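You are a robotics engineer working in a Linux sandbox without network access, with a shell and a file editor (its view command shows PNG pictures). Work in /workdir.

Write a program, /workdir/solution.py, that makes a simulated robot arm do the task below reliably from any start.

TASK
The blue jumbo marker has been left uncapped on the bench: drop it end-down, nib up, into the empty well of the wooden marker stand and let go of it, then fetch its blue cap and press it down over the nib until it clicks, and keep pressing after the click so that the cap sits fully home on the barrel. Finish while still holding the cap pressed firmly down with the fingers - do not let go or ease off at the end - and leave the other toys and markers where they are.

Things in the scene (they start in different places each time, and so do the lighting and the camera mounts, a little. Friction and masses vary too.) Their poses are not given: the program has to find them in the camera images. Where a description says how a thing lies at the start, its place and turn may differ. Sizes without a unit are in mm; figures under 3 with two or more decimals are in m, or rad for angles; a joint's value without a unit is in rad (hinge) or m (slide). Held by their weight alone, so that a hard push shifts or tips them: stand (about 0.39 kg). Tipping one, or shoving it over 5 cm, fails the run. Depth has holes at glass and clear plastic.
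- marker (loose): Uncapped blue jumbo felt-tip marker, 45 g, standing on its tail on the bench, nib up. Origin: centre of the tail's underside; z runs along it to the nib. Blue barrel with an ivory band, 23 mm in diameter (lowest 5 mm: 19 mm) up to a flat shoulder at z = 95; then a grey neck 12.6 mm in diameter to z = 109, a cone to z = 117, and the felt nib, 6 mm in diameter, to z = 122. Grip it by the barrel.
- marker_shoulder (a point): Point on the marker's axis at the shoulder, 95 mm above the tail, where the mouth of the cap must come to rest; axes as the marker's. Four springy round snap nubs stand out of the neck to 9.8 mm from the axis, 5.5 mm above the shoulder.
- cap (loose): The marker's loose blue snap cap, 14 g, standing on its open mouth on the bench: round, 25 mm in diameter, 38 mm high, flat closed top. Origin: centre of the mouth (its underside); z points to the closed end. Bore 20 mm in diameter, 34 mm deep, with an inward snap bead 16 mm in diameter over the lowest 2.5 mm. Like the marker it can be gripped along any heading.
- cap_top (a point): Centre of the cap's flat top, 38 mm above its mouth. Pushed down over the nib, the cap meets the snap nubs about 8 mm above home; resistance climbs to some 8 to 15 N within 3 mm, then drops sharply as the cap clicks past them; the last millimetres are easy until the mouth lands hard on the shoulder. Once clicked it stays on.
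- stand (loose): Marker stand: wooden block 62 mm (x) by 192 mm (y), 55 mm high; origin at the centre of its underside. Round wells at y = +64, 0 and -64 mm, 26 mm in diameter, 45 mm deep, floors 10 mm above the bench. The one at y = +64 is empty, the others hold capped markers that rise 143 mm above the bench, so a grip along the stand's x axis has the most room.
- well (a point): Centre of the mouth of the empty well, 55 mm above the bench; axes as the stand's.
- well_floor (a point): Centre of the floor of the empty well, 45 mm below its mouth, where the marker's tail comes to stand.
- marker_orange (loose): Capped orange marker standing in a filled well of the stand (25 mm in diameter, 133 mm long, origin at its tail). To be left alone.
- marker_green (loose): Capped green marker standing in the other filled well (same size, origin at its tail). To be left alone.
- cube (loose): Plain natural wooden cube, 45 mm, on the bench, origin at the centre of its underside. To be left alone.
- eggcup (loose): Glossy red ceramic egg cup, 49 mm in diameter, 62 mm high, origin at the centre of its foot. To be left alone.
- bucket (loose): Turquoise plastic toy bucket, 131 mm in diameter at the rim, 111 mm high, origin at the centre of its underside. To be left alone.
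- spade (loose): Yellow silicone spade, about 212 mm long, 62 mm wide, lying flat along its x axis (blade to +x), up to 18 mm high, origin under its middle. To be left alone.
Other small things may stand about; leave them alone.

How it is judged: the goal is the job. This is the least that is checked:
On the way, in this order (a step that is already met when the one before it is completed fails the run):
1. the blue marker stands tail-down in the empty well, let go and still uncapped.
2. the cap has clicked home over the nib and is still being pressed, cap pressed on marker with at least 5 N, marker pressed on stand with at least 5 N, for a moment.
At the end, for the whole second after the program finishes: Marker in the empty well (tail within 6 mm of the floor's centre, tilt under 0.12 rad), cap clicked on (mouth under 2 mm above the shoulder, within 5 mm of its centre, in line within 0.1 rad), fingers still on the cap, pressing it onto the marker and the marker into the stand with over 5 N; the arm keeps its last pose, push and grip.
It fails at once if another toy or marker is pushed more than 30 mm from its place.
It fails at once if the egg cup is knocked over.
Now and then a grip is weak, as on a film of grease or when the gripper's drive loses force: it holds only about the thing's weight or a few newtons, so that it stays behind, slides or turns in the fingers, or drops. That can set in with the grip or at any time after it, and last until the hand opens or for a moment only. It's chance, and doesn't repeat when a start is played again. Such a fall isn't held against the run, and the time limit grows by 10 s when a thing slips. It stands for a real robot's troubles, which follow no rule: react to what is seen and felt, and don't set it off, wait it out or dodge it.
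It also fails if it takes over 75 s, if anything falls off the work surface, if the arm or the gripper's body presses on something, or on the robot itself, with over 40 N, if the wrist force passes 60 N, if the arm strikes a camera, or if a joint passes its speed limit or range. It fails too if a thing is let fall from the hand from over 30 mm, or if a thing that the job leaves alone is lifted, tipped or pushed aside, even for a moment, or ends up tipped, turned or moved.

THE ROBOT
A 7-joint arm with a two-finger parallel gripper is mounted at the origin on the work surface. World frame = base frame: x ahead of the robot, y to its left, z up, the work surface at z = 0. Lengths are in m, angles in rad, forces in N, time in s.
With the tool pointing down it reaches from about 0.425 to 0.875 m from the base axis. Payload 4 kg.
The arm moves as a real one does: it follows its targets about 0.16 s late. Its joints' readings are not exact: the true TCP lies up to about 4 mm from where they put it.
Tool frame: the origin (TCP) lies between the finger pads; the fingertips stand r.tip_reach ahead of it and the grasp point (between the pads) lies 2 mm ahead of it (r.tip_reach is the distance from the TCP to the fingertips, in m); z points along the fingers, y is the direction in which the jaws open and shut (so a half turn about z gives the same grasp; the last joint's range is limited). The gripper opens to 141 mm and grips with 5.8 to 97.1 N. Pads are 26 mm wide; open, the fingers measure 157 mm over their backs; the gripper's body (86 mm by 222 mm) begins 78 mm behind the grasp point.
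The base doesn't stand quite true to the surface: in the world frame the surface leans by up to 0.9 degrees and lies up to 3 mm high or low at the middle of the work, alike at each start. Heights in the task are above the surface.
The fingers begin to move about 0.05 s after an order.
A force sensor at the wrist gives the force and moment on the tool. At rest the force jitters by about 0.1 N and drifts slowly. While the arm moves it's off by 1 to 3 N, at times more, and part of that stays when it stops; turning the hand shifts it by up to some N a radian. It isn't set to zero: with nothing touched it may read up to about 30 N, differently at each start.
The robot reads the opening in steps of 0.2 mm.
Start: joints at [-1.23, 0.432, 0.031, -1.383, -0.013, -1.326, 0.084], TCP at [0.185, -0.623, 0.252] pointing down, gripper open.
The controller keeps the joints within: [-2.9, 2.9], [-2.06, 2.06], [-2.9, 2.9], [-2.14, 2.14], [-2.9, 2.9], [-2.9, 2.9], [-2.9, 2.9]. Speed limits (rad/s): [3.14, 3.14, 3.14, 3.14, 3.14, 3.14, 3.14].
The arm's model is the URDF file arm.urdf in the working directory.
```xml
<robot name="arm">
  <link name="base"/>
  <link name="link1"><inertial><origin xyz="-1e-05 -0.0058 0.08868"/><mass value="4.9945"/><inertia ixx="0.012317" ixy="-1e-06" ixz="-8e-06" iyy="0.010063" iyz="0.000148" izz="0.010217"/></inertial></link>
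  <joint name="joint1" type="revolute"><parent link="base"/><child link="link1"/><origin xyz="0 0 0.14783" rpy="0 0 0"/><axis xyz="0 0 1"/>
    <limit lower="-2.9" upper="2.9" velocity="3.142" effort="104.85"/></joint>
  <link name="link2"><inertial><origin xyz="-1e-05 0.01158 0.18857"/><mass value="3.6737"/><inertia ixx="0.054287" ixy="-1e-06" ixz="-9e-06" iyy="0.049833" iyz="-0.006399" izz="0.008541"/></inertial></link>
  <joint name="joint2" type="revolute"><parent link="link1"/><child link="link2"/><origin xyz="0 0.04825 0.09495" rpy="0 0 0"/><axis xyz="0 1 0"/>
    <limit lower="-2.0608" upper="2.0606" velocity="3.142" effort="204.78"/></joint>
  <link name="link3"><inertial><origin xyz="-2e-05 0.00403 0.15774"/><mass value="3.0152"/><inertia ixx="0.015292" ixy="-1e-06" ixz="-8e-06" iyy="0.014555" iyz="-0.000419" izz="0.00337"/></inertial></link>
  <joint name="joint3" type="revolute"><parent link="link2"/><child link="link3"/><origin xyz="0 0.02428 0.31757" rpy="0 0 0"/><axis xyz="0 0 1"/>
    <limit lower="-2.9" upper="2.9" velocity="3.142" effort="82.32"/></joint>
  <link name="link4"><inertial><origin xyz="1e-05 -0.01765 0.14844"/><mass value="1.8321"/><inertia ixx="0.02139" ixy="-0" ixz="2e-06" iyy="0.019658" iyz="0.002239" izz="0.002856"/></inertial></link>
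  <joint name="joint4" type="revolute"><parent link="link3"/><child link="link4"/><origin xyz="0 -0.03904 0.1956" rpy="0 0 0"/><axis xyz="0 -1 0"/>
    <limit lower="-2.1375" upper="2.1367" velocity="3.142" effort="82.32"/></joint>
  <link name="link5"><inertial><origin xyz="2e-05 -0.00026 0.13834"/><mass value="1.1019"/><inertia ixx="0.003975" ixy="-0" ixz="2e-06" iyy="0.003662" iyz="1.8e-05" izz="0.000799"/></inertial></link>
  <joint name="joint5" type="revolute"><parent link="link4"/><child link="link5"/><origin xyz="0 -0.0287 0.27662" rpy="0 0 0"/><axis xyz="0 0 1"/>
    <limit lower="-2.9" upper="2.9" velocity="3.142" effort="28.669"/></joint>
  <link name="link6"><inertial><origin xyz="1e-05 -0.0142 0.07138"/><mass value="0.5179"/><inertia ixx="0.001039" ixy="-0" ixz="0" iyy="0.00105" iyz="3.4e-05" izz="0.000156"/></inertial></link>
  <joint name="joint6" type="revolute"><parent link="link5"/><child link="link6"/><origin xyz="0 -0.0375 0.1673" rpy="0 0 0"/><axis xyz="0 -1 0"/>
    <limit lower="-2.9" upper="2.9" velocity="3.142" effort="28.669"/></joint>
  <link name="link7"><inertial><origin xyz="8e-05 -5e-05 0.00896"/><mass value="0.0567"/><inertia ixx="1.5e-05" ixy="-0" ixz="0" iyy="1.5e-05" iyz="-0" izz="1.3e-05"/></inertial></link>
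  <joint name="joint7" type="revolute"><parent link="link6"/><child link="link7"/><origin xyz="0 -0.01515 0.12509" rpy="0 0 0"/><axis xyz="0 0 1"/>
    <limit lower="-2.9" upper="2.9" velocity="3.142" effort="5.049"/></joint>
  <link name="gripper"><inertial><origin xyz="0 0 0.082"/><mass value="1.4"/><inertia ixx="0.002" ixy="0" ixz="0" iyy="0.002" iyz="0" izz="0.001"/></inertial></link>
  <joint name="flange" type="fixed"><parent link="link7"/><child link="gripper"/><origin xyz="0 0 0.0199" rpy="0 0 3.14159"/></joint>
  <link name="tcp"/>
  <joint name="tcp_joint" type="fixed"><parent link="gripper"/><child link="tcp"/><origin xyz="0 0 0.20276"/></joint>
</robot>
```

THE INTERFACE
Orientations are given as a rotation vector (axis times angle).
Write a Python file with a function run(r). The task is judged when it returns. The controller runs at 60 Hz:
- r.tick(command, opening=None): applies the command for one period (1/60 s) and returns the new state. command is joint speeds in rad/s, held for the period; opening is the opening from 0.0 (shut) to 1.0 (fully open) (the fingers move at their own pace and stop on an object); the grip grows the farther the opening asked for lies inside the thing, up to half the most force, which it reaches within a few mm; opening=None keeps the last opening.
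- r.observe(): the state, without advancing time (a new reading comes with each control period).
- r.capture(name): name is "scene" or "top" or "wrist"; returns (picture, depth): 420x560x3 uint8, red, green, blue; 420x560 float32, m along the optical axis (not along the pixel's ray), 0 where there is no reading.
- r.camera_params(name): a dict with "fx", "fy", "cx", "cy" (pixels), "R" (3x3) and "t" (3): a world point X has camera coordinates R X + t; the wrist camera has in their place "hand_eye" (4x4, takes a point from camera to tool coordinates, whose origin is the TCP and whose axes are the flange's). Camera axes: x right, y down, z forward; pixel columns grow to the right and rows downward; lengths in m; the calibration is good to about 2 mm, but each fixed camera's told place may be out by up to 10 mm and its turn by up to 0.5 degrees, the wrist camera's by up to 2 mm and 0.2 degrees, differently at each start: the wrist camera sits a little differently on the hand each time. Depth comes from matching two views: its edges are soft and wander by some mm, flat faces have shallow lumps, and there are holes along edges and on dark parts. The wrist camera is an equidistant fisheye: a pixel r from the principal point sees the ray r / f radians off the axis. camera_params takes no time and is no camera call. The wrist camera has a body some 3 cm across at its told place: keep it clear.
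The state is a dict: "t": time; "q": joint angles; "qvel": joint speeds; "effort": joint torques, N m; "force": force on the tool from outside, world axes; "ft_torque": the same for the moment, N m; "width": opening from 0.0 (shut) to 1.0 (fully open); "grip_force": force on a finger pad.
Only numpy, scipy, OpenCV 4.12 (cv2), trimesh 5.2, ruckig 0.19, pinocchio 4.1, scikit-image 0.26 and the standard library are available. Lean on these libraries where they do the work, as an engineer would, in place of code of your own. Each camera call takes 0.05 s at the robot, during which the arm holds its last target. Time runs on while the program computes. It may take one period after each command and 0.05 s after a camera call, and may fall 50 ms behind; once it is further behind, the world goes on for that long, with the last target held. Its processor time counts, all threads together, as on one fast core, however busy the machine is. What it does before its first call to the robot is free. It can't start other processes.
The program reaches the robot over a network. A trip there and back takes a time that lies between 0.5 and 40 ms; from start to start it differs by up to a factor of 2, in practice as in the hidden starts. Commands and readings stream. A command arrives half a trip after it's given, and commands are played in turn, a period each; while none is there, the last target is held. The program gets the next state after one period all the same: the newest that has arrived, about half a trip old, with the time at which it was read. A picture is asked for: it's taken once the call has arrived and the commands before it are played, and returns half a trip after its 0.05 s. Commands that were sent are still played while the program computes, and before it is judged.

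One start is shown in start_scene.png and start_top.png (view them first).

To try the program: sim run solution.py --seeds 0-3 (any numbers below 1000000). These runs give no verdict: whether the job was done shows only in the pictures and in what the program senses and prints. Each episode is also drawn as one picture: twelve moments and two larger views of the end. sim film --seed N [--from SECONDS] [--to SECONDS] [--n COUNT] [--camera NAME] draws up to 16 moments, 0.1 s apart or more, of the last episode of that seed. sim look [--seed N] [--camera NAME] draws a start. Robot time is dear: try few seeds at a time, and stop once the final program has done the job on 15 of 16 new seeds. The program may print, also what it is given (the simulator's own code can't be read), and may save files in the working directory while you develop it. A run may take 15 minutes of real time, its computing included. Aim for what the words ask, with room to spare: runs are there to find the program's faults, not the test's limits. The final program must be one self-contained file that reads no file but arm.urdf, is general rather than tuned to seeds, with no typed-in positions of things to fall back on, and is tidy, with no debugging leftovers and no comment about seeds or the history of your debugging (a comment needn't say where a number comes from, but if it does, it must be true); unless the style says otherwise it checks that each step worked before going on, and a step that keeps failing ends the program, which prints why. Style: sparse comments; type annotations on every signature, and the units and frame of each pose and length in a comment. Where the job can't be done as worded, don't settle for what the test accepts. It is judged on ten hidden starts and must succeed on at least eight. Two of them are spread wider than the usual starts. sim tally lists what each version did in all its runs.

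View /workdir/start_scene.png

View /workdir/start_top.png

```bash
cd /workdir; ls -la; sim --help; sim run --help; sim look --help; sim film --help; nproc; cat arm.urdf | head -5; which python python3
```

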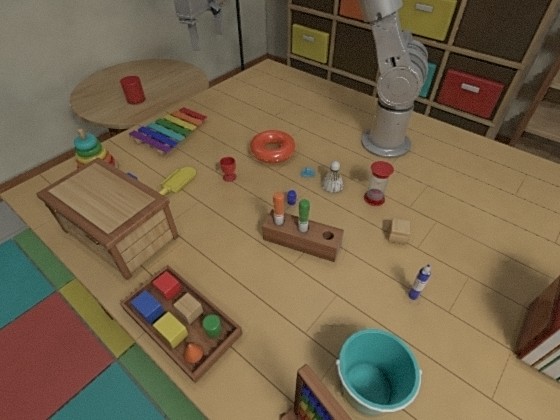

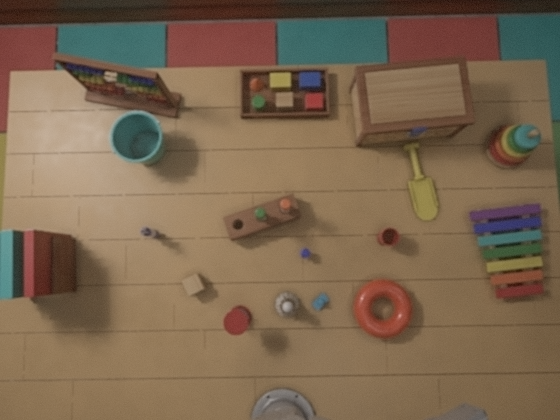

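```text
total 672
drwxr-xr-x  3 agent agent   4096 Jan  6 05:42 .
drwxr-xr-x 23 root  root    4096 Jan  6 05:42 ..
-rw-r--r--  1 agent agent   3473 Jan  1  1970 arm.urdf
drwxr-xr-x  2 agent agent   4096 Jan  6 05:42 pics
-rw-r--r--  1 agent agent 367811 Jan  1  1970 start_scene.png
-rw-r--r--  1 agent agent 299406 Jan  1  1970 start_top.png
usage: sim [-h] {run,look,film,tally} ...

positional arguments:
  {run,look,film,tally}

options:
  -h, --help            show this help message and exit
usage: sim run [-h] [--seeds SEEDS] [--film] program

positional arguments:
  program

options:
  -h, --help     show this help message and exit
  --seeds SEEDS
  --film
usage: sim look [-h] [--seed SEED] [--camera CAMERA]

options:
  -h, --help       show this help message and exit
  --seed SEED
  --camera CAMERA
usage: sim film [-h] [--seed SEED] [--from START] [--to STOP] [--n N]
                [--camera CAMERA]

options:
  -h, --help       show this help message and exit
  --seed SEED
  --from START
  --to STOP
  --n N
  --camera CAMERA
4
<robot name="arm">
  <link name="base"/>
  <link name="link1"><inertial><origin xyz="-1e-05 -0.0058 0.08868"/><mass value="4.9945"/><inertia ixx="0.012317" ixy="-1e-06" ixz="-8e-06" iyy="0.010063" iyz="0.000148" izz="0.010217"/></inertial></link>
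  <joint name="joint1" type="revolute"><parent link="base"/><child link="link1"/><origin xyz="0 0 0.14783" rpy="0 0 0"/><axis xyz="0 0 1"/>
    <limit lower="-2.9" upper="2.9" velocity="3.142" effort="104.85"/></joint>
/bin/python
/bin/python3
```

```bash
cd /workdir; ls -la . pics; sim tally; for s in 1 2 3; do sim look --seed $s --camera top; done; sim look --seed 1 --camera wrist; sim look --seed 1; python -c "import cv2, pinocchio, ruckig, scipy; print('ok')"; python -c "import matplotlib"
```

```text
.:
total 672
drwxr-xr-x  3 agent agent   4096 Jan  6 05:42 .
drwxr-xr-x 23 root  root    4096 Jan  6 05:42 ..
-rw-r--r--  1 agent agent   3473 Jan  1  1970 arm.urdf
drwxr-xr-x  2 agent agent   4096 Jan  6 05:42 pics
-rw-r--r--  1 agent agent 367811 Jan  1  1970 start_scene.png
-rw-r--r--  1 agent agent 299406 Jan  1  1970 start_top.png

pics:
total 8
drwxr-xr-x 2 agent agent 4096 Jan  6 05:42 .
drwxr-xr-x 3 agent agent 4096 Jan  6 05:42 ..
no runs yet
picture: /workdir/pics/look_1.png
picture: /workdir/pics/look_2.png
picture: /workdir/pics/look_3.png
picture: /workdir/pics/look_4.png
picture: /workdir/pics/look_5.png
ok
Traceback (most recent call last):
  File "<string>", line 1, in <module>
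    import matplotlib
ModuleNotFoundError: No module named 'matplotlib'
```

```bash
cd /workdir; for s in 4 5 6 7 8 9 10; do sim look --seed $s --camera top; done; python -c "
import cv2,numpy as np
ims=[cv2.imread(f'pics/look_{i}.png') for i in range(1,13)]
print([i.shape for i in ims])
ims=[cv2.resize(i,(560,420)) for i in ims]
cv2.imwrite('m.png',np.vstack([np.hstack(ims[i:i+3]) for i in range(0,12,3)]))"
```

View /workdir/m.png

```text
picture: /workdir/pics/look_6.png
picture: /workdir/pics/look_7.png
picture: /workdir/pics/look_8.png
picture: /workdir/pics/look_9.png
picture: /workdir/pics/look_10.png
picture: /workdir/pics/look_11.png
picture: /workdir/pics/look_12.png
[(420, 560, 3), (420, 560, 3), (420, 560, 3), (420, 560, 3), (420, 560, 3), (420, 560, 3), (420, 560, 3), (420, 560, 3), (420, 560, 3), (420, 560, 3), (420, 560, 3), (420, 560, 3)]
```

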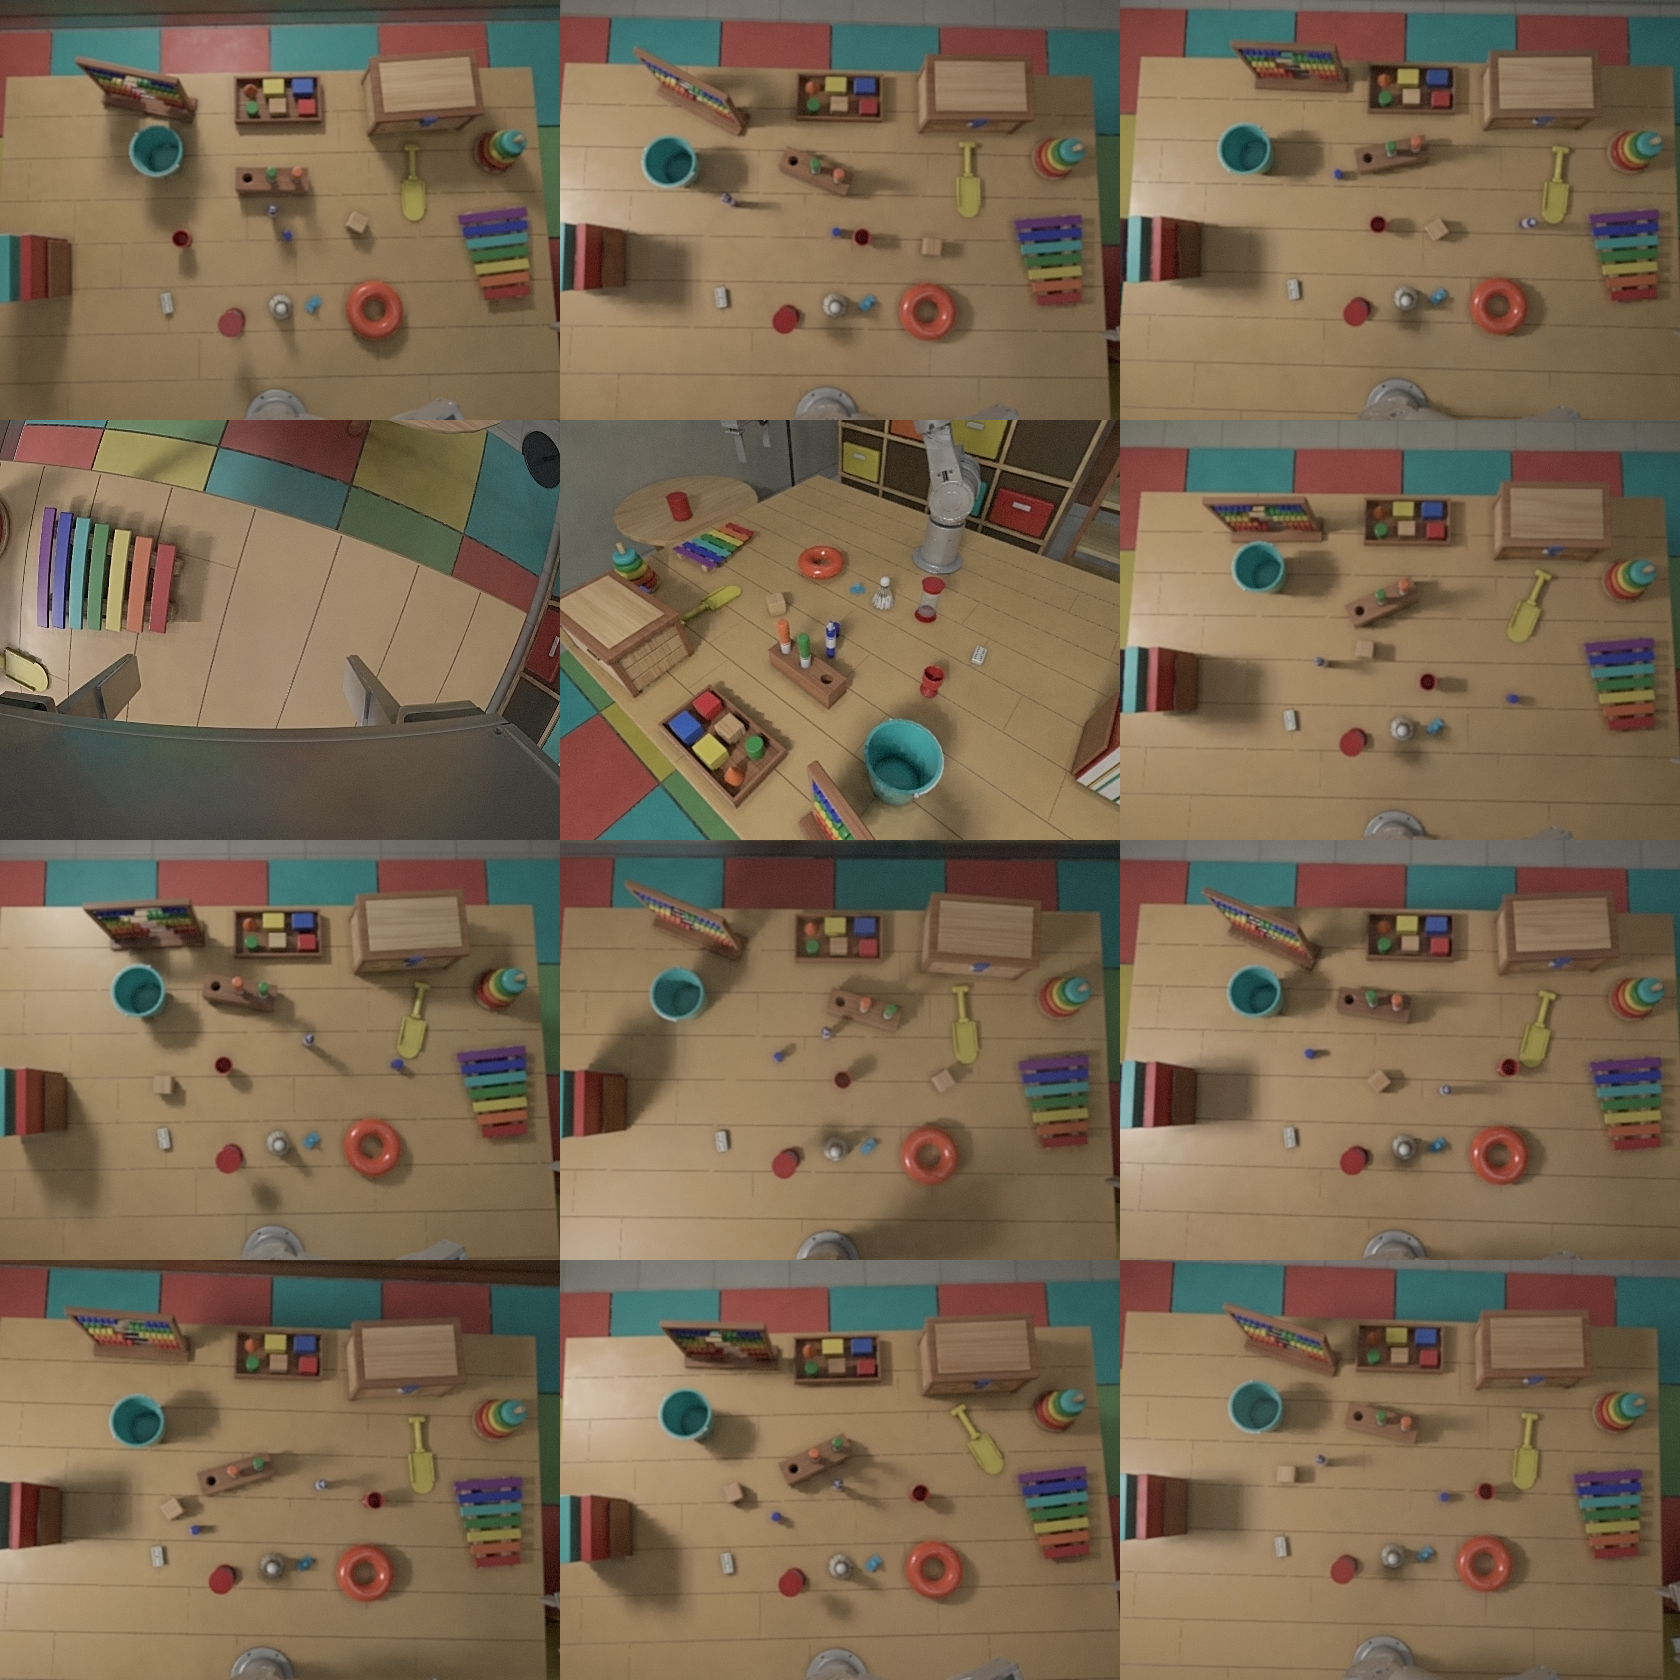

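```bash
cd /workdir; mkdir -p dev data; cat > dev/probe0.py <<'E'
import numpy as np, pickle, time, os
def run(r):
    s=r.observe(); d={'s':s,'tip':r.tip_reach}
    for n in ('top','scene','wrist'):
        d[n]=r.capture(n); d[n+'_p']=r.camera_params(n)
    d['top2']=r.capture('top')
    k=len([f for f in os.listdir('/workdir/data') if f.startswith('st_')])
    name=f'/workdir/data/st_{int(abs(s["force"][0])*1e6)}.pkl'
    pickle.dump(d,open(name,'wb'))
    print(name,s,r.tip_reach,d['wrist_p'],d['top_p'],d['scene_p'],r.observe()['t'], [a for a in dir(r) if not a.startswith('_')])
E
time sim run dev/probe0.py --seeds 0-1; ls data
```

```text
seed 0: ran (1.54 s)
  peaks (forces smoothed over 0.04 s; joint_speed as a share of its limit): {'wrist_N': 0.25, 'joint_speed': 0.0}
  printed:
    /workdir/data/st_2861320.pkl {'t': 0.0, 'q': array([-1.22676878,  0.43250893,  0.03427457, -1.38816019, -0.01316805,
           -1.32628811,  0.08571761]), 'qvel': array([ 0.00026843, -0.00068003,  0.00077378,  0.00048797,  0.00209421,
            0.00138905,  0.00111092]), 'effort': array([-1.17408019e-01, -4.39519331e+01, -1.85007498e+00,  1.47619197e+01,
           -1.62752330e+00, -5.64958247e-02,  2.08363966e-02]), 'force': array([ 2.8613207 ,  5.20100076, -8.69263715]), 'ft_torque': array([ 0.17258238, -0.01405146,  0.04654906]), 'grip_force': 0.0, 'width': 1.0006831767719897} 0.014 {'fx': 325.19226210127806, 'fy': 325.19226210127806, 'cx': 276.3712901645548, 'cy': 208.27902500207838, 'hand_eye': array([[ 4.67540297e-05, -9.64840175e-01, -2.62837277e-01,
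             8.22907343e-02],
           [ 9.99999995e-01,  2.29355203e-05,  9.36888343e-05,
             2.30496998e-02],
           [-8.43664416e-05, -2.62837280e-01,  9.64840172e-01,
            -1.83202810e-01],
           [ 0.00000000e+00,  0.00000000e+00,  0.00000000e+00,
             1.00000000e+00]])} {'fx': 456.41767943801517, 'fy': 456.41767943801517, 'cx': 275.95503401573797, 'cy': 208.6390397979964, 'R': array([[-0.01017836, -0.99993873, -0.00435246],
           [-0.99308426,  0.01061752, -0.1169227 ],
           [ 0.11696175,  0.00313228, -0.99313148]]), 't': array([-0.0107007 ,  0.55232223,  1.16366937])} {'fx': 355.6567648586713, 'fy': 355.6567648586713, 'cx': 276.3025795400929, 'cy': 214.35337779704284, 'R': array([[-0.66933743,  0.74280542,  0.01508384],
           [ 0.54143418,  0.50158451, -0.67473106],
           [-0.50875971, -0.44345585, -0.73790953]]), 't': array([ 0.35316577, -0.23122492,  1.2001064 ])} 0.2417 ['IKError', 'camera_params', 'capture', 'observe', 'tick', 'tip_reach']
seed 1: ran (1.56 s)
  peaks (forces smoothed over 0.04 s; joint_speed as a share of its limit): {'wrist_N': 0.25, 'joint_speed': 0.0}
  printed:
    /workdir/data/st_692058.pkl {'t': 0.0, 'q': array([-1.22674821,  0.43252778,  0.03424589, -1.38818067, -0.01316224,
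           -1.3262337 ,  0.08567695]), 'qvel': array([ 0.00035918, -0.00044955,  0.00195781,  0.00102485,  0.00217211,
            0.00091797,  0.00128872]), 'effort': array([-1.15646632e-01, -4.39388267e+01, -1.84377426e+00,  1.47775214e+01,
           -1.61584830e+00, -5.14620522e-02,  2.06311858e-02]), 'force': array([ 0.69205876, -5.171062  , -2.2472555 ]), 'ft_torque': array([ 0.01422038, -0.01124827,  0.01318376]), 'grip_force': 0.0, 'width': 1.0006831767719897} 0.014 {'fx': 325.19226210127806, 'fy': 325.19226210127806, 'cx': 276.3712901645548, 'cy': 208.27902500207838, 'hand_eye': array([[ 4.67540297e-05, -9.64840175e-01, -2.62837277e-01,
             8.22906776e-02],
           [ 9.99999995e-01,  2.29355203e-05,  9.36888343e-05,
             2.30505699e-02],
           [-8.43664416e-05, -2.62837280e-01,  9.64840172e-01,
            -1.83204903e-01],
           [ 0.00000000e+00,  0.00000000e+00,  0.00000000e+00,
             1.00000000e+00]])} {'fx': 456.41767943801517, 'fy': 456.41767943801517, 'cx': 275.95503401573797, 'cy': 208.6390397979964, 'R': array([[-0.01989701, -0.99973106, -0.01191286],
           [-0.99176515,  0.02124341, -0.12629573],
           [ 0.12651483,  0.00930185, -0.9919211 ]]), 't': array([0.01427463, 0.54316702, 1.17891012])} {'fx': 355.6567648586713, 'fy': 355.6567648586713, 'cx': 276.3025795400929, 'cy': 214.35337779704284, 'R': array([[-0.63787923,  0.77005389,  0.01127313],
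           [ 0.55904924,  0.47306067, -0.68093873],
           [-0.52969239, -0.42805444, -0.73225362]]), 't': array([ 0.33359897, -0.2547488 ,  1.17327281])} 0.25 ['IKError', 'camera_params', 'capture', 'observe', 'tick', 'tip_reach']
2 run
st_2861320.pkl
st_692058.pkl

real	0m4.049s
user	0m0.025s
sys	0m0.004s
```

```bash
cd /workdir; cat > dev/v0.py <<'E'
import pickle,numpy as np,cv2
d=pickle.load(open('data/st_692058.pkl','rb'))
out=[]
for n in ('top','scene'):
    im,D=d[n];p=d[n+'_p']
    v,u=np.mgrid[:420,:560]
    P=np.dstack([(u-p['cx'])/p['fx']*D,(v-p['cy'])/p['fy']*D,D])
    W=(P-p['t'])@p['R']
    print('cam',-p['R'].T@p['t'])
    m=(D>0)&(abs(W[...,2])<.025)&(W[...,0]>.2)&(W[...,0]<.9)&(abs(W[...,1])<.5)
    for i in range(5):
        A=np.c_[W[m][:,:2],np.ones(m.sum())];c=np.linalg.lstsq(A,W[m][:,2],rcond=None)[0]
        h=W[...,2]-W[...,:2]@c[:2]-c[2]; sd=h[m].std(); m&=abs(h)<2.5*sd
    print(c,sd)
    H=cv2.applyColorMap(np.clip((h+.01)/.16*255,0,255).astype(np.uint8),cv2.COLORMAP_TURBO);H[D==0]=0
    sl=(slice(110,350),slice(120,440))
    out.append(cv2.resize(np.hstack([im[...,::-1][sl],H[sl]]),None,fx=2.5,fy=2.5,interpolation=cv2.INTER_NEAREST))
print(np.std((d['top'][1]-d['top2'][1])[(d['top'][1]>0)&(d['top2'][1]>0)]))
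cv2.imwrite('m.png',np.vstack(out))
import pinocchio as pin
m=pin.buildModelFromUrdf('arm.urdf');da=m.createData();pin.framesForwardKinematics(m,da,d['s']['q']);print(da.oMf[m.getFrameId('tcp')])
E
python dev/v0.py
```

View /workdir/m.png

```text
cam [ 0.38982852 -0.00823398  1.23815555]
[-0.00086016  0.01354714 -0.00702113] 0.0033052349459189194
cam [0.97668666 0.36584709 0.68190424]
[ 0.00246686  0.01090527 -0.00018373] 0.0018773181365091523
0.006284171
  R =
    0.288561    -0.957461 -0.000398999
   -0.957447    -0.288559   0.00533003
 -0.00521843  -0.00115602    -0.999986
  p =  0.187823 -0.620111  0.250208
```

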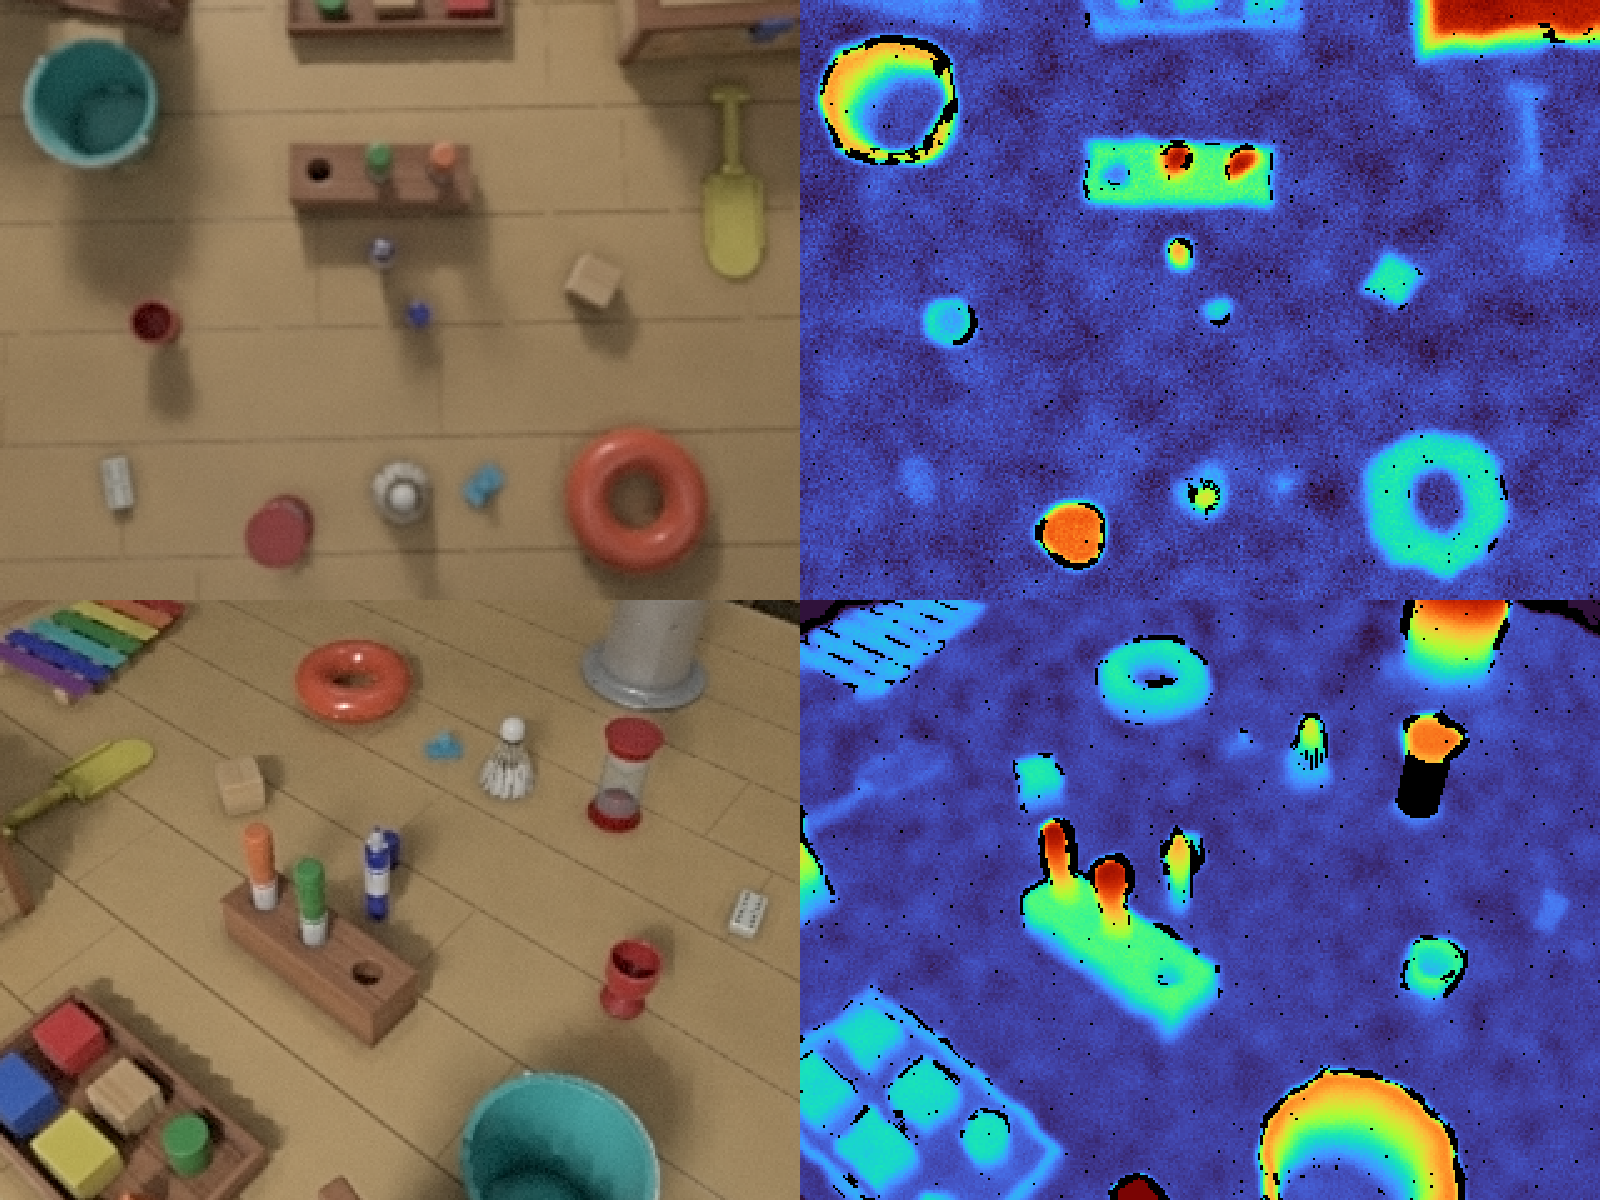

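```bash
cd /workdir; cat > dev/probe1.py <<'E'
import numpy as np, pickle, pinocchio as pin, cv2
from scipy.spatial.transform import Rotation as Rot
DT=1/60
class Arm:
    def __init__(s,r):
        s.m=pin.buildModelFromUrdf('arm.urdf');s.d=s.m.createData();s.f=s.m.getFrameId('tcp')
        s.r=r;s.s=r.observe();s.q=s.s['q'].copy();s.log=[];s.shots=[]
    def fk(s,q):
        pin.framesForwardKinematics(s.m,s.d,q);return s.d.oMf[s.f].homogeneous.copy()
    def ik(s,T,q):
        q=q.copy()
        for i in range(3):
            C=s.fk(q);e=np.r_[T[:3,3]-C[:3,3],pin.log3(T[:3,:3]@C[:3,:3].T)]
            J=pin.computeFrameJacobian(s.m,s.d,q,s.f,pin.LOCAL_WORLD_ALIGNED)[:,[0,1,3,4,5,6]]
            q[[0,1,3,4,5,6]]+=np.linalg.solve(J,e)
        return q
    def tick(s,q,o=None):
        s.s=s.r.tick((q-s.q)/DT,o);s.q=q;s.log.append((s.s,q))
    def wait(s,t,o=None):
        for i in range(int(t*60)):s.tick(s.q,o)
    def move(s,p,yaw,t,o=None):
        A=s.fk(s.q);R=Rot.from_euler('z',yaw).as_matrix()@np.diag([1,-1,-1.]);w=pin.log3(R@A[:3,:3].T)
        n=int(t*60)
        for i in range(1,n+1):
            u=i/n;u=u**3*(10-15*u+6*u*u);T=np.eye(4);T[:3,:3]=pin.exp3(w*u)@A[:3,:3];T[:3,3]=A[:3,3]+(np.array(p)-A[:3,3])*u
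            s.tick(s.ik(T,s.q),o)
    def shot(s):
        s.wait(.5);im=s.r.capture('wrist');s.wait(.02);s.shots.append((im,s.fk(s.s['q']),s.s));print(s.s['t'],(s.fk(s.s['q'])-s.fk(s.q))[:3,3]*1e3,s.s['width']*141,s.s['force'],s.s['grip_force'])
def run(r):
    a=Arm(r);p=r.camera_params('top')
    def at(u,v,z):
        c=-p['R'].T@p['t'];d=p['R'].T@np.array([(u-p['cx'])/p['fx'],(v-p['cy'])/p['fy'],1]);return c+d*(z-.007-c[2])/d[2]
    well=at(247,177.7,.055);mk=at(272.5,210.5,.095);cap=at(287.3,235.3,.035);print(well,mk,cap)
    Y=np.pi/2
    a.move([.5,-.3,.3],0,1.6);a.move([*cap[:2],.2],Y,1.6,.4);a.shot()
    a.move([*well[:2],.2],Y,1);a.shot()
    a.move([*well[:2],.12],Y,1);a.shot()
    a.move([*well[:2],.18],Y,.7)
    a.move([*mk[:2],.18],Y,1);a.shot()
    a.move([*mk[:2],.18],0,1.3);a.shot()
    a.move([*mk[:2],.18],-Y,1.3);a.shot()
    a.move([*mk[:2],.18],0,1.3)
    a.move([*mk[:2],.14],0,.6);a.shot()
    a.move([*mk[:2],.085],0,.8);a.shot()
    a.wait(1,.1);a.shot()
    a.move([*mk[:2],.2],0,1.2);a.shot()
    pickle.dump((a.shots,a.log,r.camera_params('wrist'),r.capture('scene')),open('/workdir/data/p1.pkl','wb'))
E
sim run dev/probe1.py --seeds 1; python -c "
import pickle,cv2,numpy as np
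S,L,p,sc=pickle.load(open('data/p1.pkl','rb'))
ims=[s[0][0][...,::-1] for s in S]+[sc[0][...,::-1]]
D=S[-1][0][1];H=cv2.applyColorMap(np.clip(D/.45*255,0,255).astype(np.uint8),cv2.COLORMAP_TURBO);H[D==0]=0;ims.append(H)
cv2.imwrite('m.png',np.vstack([np.hstack(ims[i:i+3]) for i in range(0,12,3)]))"
```

View /workdir/m.png

```text
seed 1: ran (21.57 s)
  peaks (forces smoothed over 0.04 s; joint_speed as a share of its limit): {'wrist_N': 3.1, 'joint_speed': 0.7}
  printed:
    [0.62602429 0.0781077  0.048     ] [0.53195038 0.01141886 0.088     ] [ 0.47225874 -0.02555482  0.028     ]
    3.775 [ 2.23980659 -3.62394798  2.06249667] 56.351836037574714 [-0.79943742 -2.10784899 -2.34438387] 0.0
    5.35 [ 2.75783966 -2.81392644  2.22470304] 56.351836037574714 [-0.89576665 -2.4066482  -2.03881025] 0.0
    6.9333 [ 3.19173508 -3.71404629  2.17495523] 56.351836037574714 [-0.71354499 -2.08209805 -2.23581057] 0.0
    9.2167 [ 2.48081841 -3.04093521  1.93297966] 56.351836037574714 [-0.65988499 -2.53641579 -2.10584562] 0.0
    11.1 [ 2.62705215 -3.43532561  2.13970228] 56.351836037574714 [ 1.4815651  -3.21111293 -2.27433289] 0.0
    12.975 [ 2.63743504 -3.31316923  2.13676593] 56.351836037574714 [ 0.13296661 -5.05911953 -1.9000702 ] 0.0
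    15.4583 [ 2.84518851 -3.51564336  2.0428134 ] 56.351836037574714 [ 1.13016522 -3.68472212 -2.10225765] 0.0
    16.8417 [ 3.06392168 -3.27252096  1.88062579] 56.351836037574714 [ 1.02565692 -3.39958926 -2.14104158] 0.0
    18.425 [ 3.06426995 -3.27694501  1.85234575] 23.407685738684883 [ 0.9311228  -3.0809103  -1.63260033] 45.42745739221573
    20.2 [ 2.46613048 -3.319921    1.95007261] 23.407685738684883 [ 0.91292712 -3.37413937 -2.7893746 ] 45.44138163328171
seed 1 drawn, picture: /workdir/pics/film_3_1.png
1 run
```

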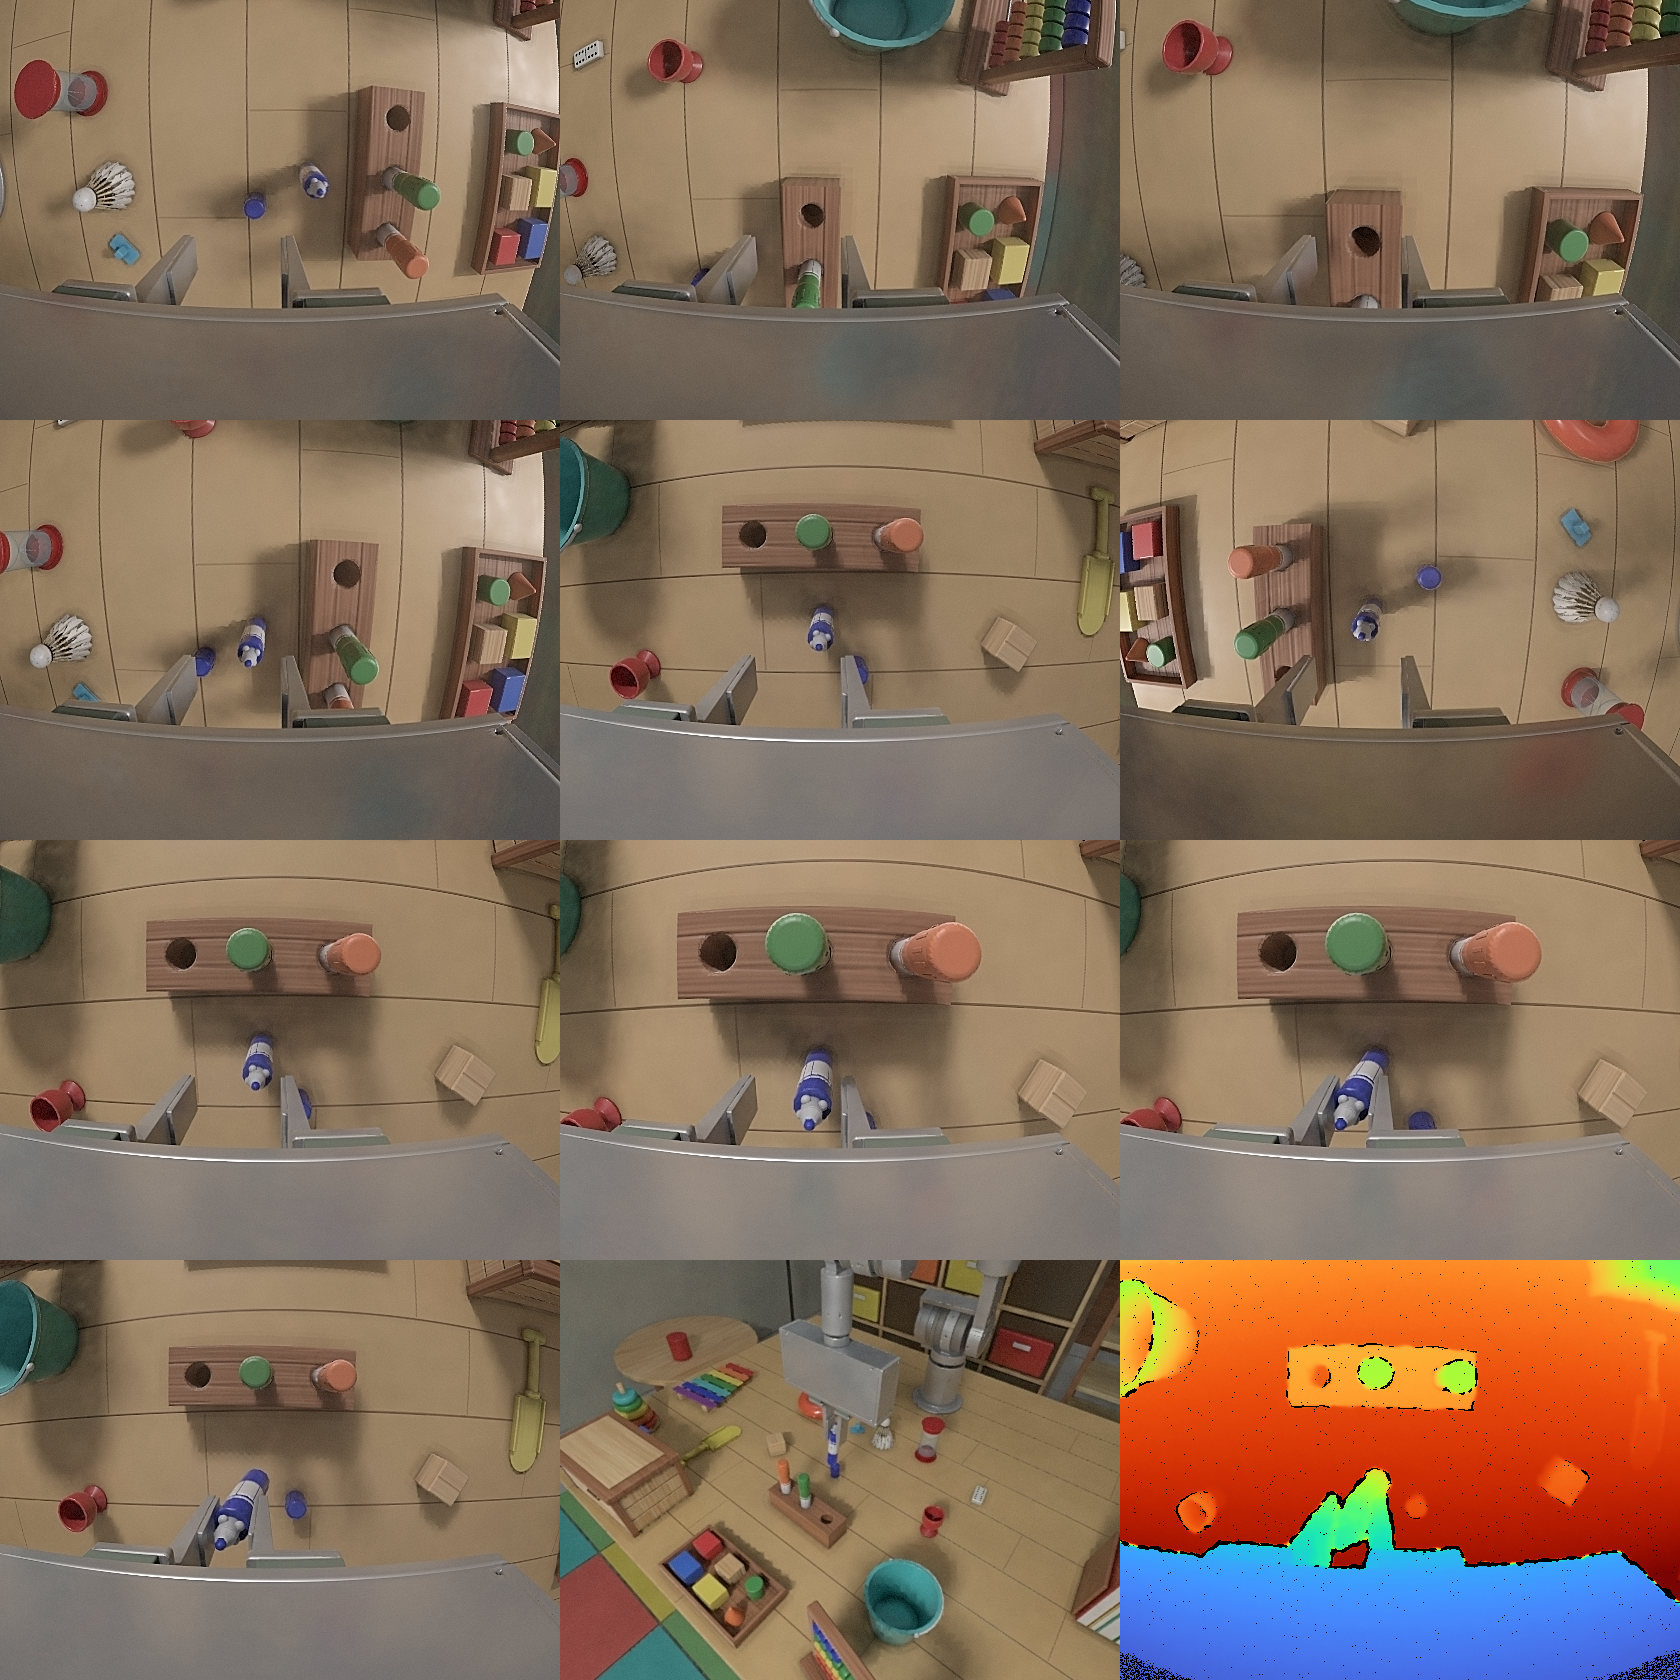

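```bash
cd /workdir; cat > dev/v1.py <<'E'
import pickle,cv2,numpy as np
np.set_printoptions(precision=4,suppress=True,linewidth=160)
S,L,p,sc=pickle.load(open('data/p1.pkl','rb'))
for i in [0,1,2,3,5,8,190,195,200,205,210,215,220,310,400,len(L)-1]: print(i,L[i][0]['t'],(L[i][0]['q']-L[i][1])*1e3)
v,u=np.mgrid[:420,:560];x=(u-p['cx'])/p['fx'];y=(v-p['cy'])/p['fy'];th=np.hypot(x,y);k=np.tan(th)/th
for (im,D),T,s in S:
    C=T@p['hand_eye'];W=np.dstack([x*k*D,y*k*D,D])@C[:3,:3].T+C[:3,3]
    m=(D>0)&(abs(W[...,2])<.015)&(th<.7)
    for i in range(5):
        A=np.c_[W[m][:,:2]-[.55,0],np.ones(m.sum())];c=np.linalg.lstsq(A,W[m][:,2],rcond=None)[0]
        h=W[...,2]-(W[...,:2]-[.55,0])@c[:2]-c[2]; sd=h[m].std(); m&=abs(h)<2.5*sd
    print(c*1e3,sd*1e3,np.median(h[(abs(h-.055)<.005)&(W[...,0]<.7)&(W[...,0]>.58)&(abs(W[...,1])<.12)]))
# gripper shape
for j in (0,9):
  (im,D),T,s=S[j];C=p['hand_eye'];W=np.dstack([x*k*D,y*k*D,D])@C[:3,:3].T+C[:3,3];W=W[(D>0)&(W[...,2]<.02)]
  for z in np.arange(-.11,.02,.01):
    w=W[(W[:,2]>z)&(W[:,2]<z+.01)]
    if len(w):print(round(z,2),len(w),np.percentile(w[:,0],[2,98]),np.percentile(w[:,1],[2,98]))
w=[(l[0]['t'],l[0]['width']*141,l[0]['grip_force']) for l in L if 16.8<l[0]['t']<17.6];print(np.array(w)[::3])
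z=lambda i,u,v:cv2.resize(S[i][0][0][v-50:v+50,u-50:u+50,::-1],None,fx=5,fy=5,interpolation=cv2.INTER_CUBIC)
cv2.imwrite('m.png',np.vstack([np.hstack([z(0,280,195),z(2,245,240),z(6,260,225)]),np.hstack([z(9,245,245),z(7,250,245),z(8,155,110)])]))
E
python dev/v1.py
```

View /workdir/m.png

View /workdir/pics/film_3_1.png

```text
0 0.0083 [-0.0231 -0.0294 -0.0067  0.0226  0.0016 -0.0211  0.032 ]
1 0.025 [-0.0559  0.0049 -0.0006  0.0712  0.014   0.0061  0.0511]
2 0.0417 [-0.2278  0.1027 -0.0389  0.154  -0.0135 -0.0357  0.2054]
3 0.0583 [-0.478   0.2904 -0.055   0.3645 -0.0578 -0.0913  0.4475]
5 0.0917 [-1.4718  0.9533 -0.0378  1.2179 -0.0662 -0.2405  1.4429]
8 0.1417 [-4.4529  3.0225 -0.0224  3.8993 -0.1277 -0.8016  4.6509]
190 3.175 [-15.1887   4.0482  -4.0459  13.4191  -1.3543 -11.1129  19.0931]
195 3.2583 [-8.0446  3.2207 -4.0793  9.5448 -1.4    -6.1136  6.6104]
200 3.3417 [-5.1647  2.2123 -4.14    7.4705 -1.2431 -3.4169  1.3195]
205 3.425 [-4.1705  1.3664 -4.1446  6.4071 -0.9049 -2.0083 -0.7109]
210 3.5083 [-3.8631  0.7503 -4.1448  5.7995 -0.7024 -1.1711 -1.397 ]
215 3.5917 [-3.7707  0.3907 -4.1537  5.4131 -0.548  -0.6893 -1.6062]
220 3.675 [-3.6098  0.1515 -4.1628  5.2169 -0.4178 -0.3896 -1.6963]
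310 5.2417 [-2.8926 -0.6025 -2.4912  4.3043  0.1765  0.9923 -1.1741]
400 6.8 [-3.293  -0.2534 -3.469   5.0561 -0.203   0.2234 -1.5781]
1173 20.2 [-3.2556  0.1018 -3.3898  4.7415 -0.2006  0.2678 -1.5571]
[-3.8072  1.8647  2.0864] 0.8100015360905812 0.05466128175333099
[-3.5715  0.6419  3.4089] 0.8200004035350493 0.054734968619742766
[-3.5122  0.4455  3.4908] 0.7234135039241364 0.05470295199460568
[-3.7933  1.1723  2.5977] 0.786349959220164 0.0547416581845435
[-4.8842  3.8105  2.567 ] 0.7788102592065977 0.05478011735915621
[-2.4097  5.0372  2.6348] 0.7811798686944011 0.05470000073572902
[-5.0029  3.8963  2.5797] 0.7367596778588037 0.054762788593789045
[-4.9484  3.9418  2.6707] 0.6819408465265507 0.05479061386468701
[-4.7643  3.9832  2.7431] 0.6824982849960792 0.05475153062843411
[-4.9598  3.8995  2.5742] 0.8006207711775077 0.05473787626423518
-0.11 9418 [0.0242 0.026 ] [-0.0762  0.1015]
-0.1 4228 [0.0225 0.0259] [-0.0826  0.1021]
-0.09 2268 [0.0175 0.0235] [-0.0646  0.0895]
-0.08 480 [0.0091 0.0225] [-0.0879  0.1156]
-0.07 370 [0.0037 0.0168] [-0.0814  0.1068]
-0.06 598 [-0.0019  0.0124] [-0.0613  0.0544]
-0.05 719 [-0.0074  0.0116] [-0.0451  0.0375]
-0.04 738 [-0.0103  0.0116] [-0.046   0.0359]
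-0.03 495 [-0.0142  0.0123] [-0.0455  0.0389]
-0.02 391 [-0.0219  0.012 ] [-0.0538  0.0728]
-0.01 339 [-0.0195  0.0119] [-0.0687  0.0356]
-0.0 209 [-0.0258  0.0117] [-0.0626  0.0362]
0.01 71 [-0.0385  0.0096] [-0.1192  0.0619]
-0.11 9395 [0.0241 0.026 ] [-0.0764  0.1021]
-0.1 4361 [0.0222 0.0258] [-0.0815  0.1029]
-0.09 2427 [0.0173 0.0233] [-0.0537  0.0851]
-0.08 564 [0.0091 0.0225] [-0.0806  0.1257]
-0.07 307 [0.0037 0.0173] [-0.0936  0.1246]
-0.06 497 [-0.0016  0.0124] [-0.071   0.1076]
-0.05 685 [-0.0073  0.0122] [-0.029   0.0423]
-0.04 761 [-0.0089  0.012 ] [-0.0257  0.0203]
-0.03 787 [-0.0109  0.0117] [-0.025   0.0196]
-0.02 901 [-0.0143  0.0116] [-0.0229  0.0174]
-0.01 494 [-0.0182  0.0131] [-0.0277  0.0168]
-0.0 304 [-0.0362  0.0125] [-0.0278  0.064 ]
0.01 182 [-0.03    0.0115] [-0.0259  0.0515]
[[16.8417 56.3518  0.    ]
 [16.8917 56.3518  0.    ]
 [16.9417 54.8347  0.    ]
 [16.9917 49.633   0.    ]
 [17.0417 43.1308  0.0562]
 [17.0917 36.412   0.0168]
 [17.1417 29.2596  0.0069]
 [17.1917 23.6244 45.6995]
 [17.2417 23.4077 45.4377]
 [17.2917 23.4077 45.4165]
 [17.3417 23.4077 45.4352]
 [17.3917 23.4077 45.4277]
 [17.4417 23.4077 45.4276]
 [17.4917 23.4077 45.4278]
 [17.5417 23.4077 45.4284]
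 [17.5917 23.4077 45.4276]]
```

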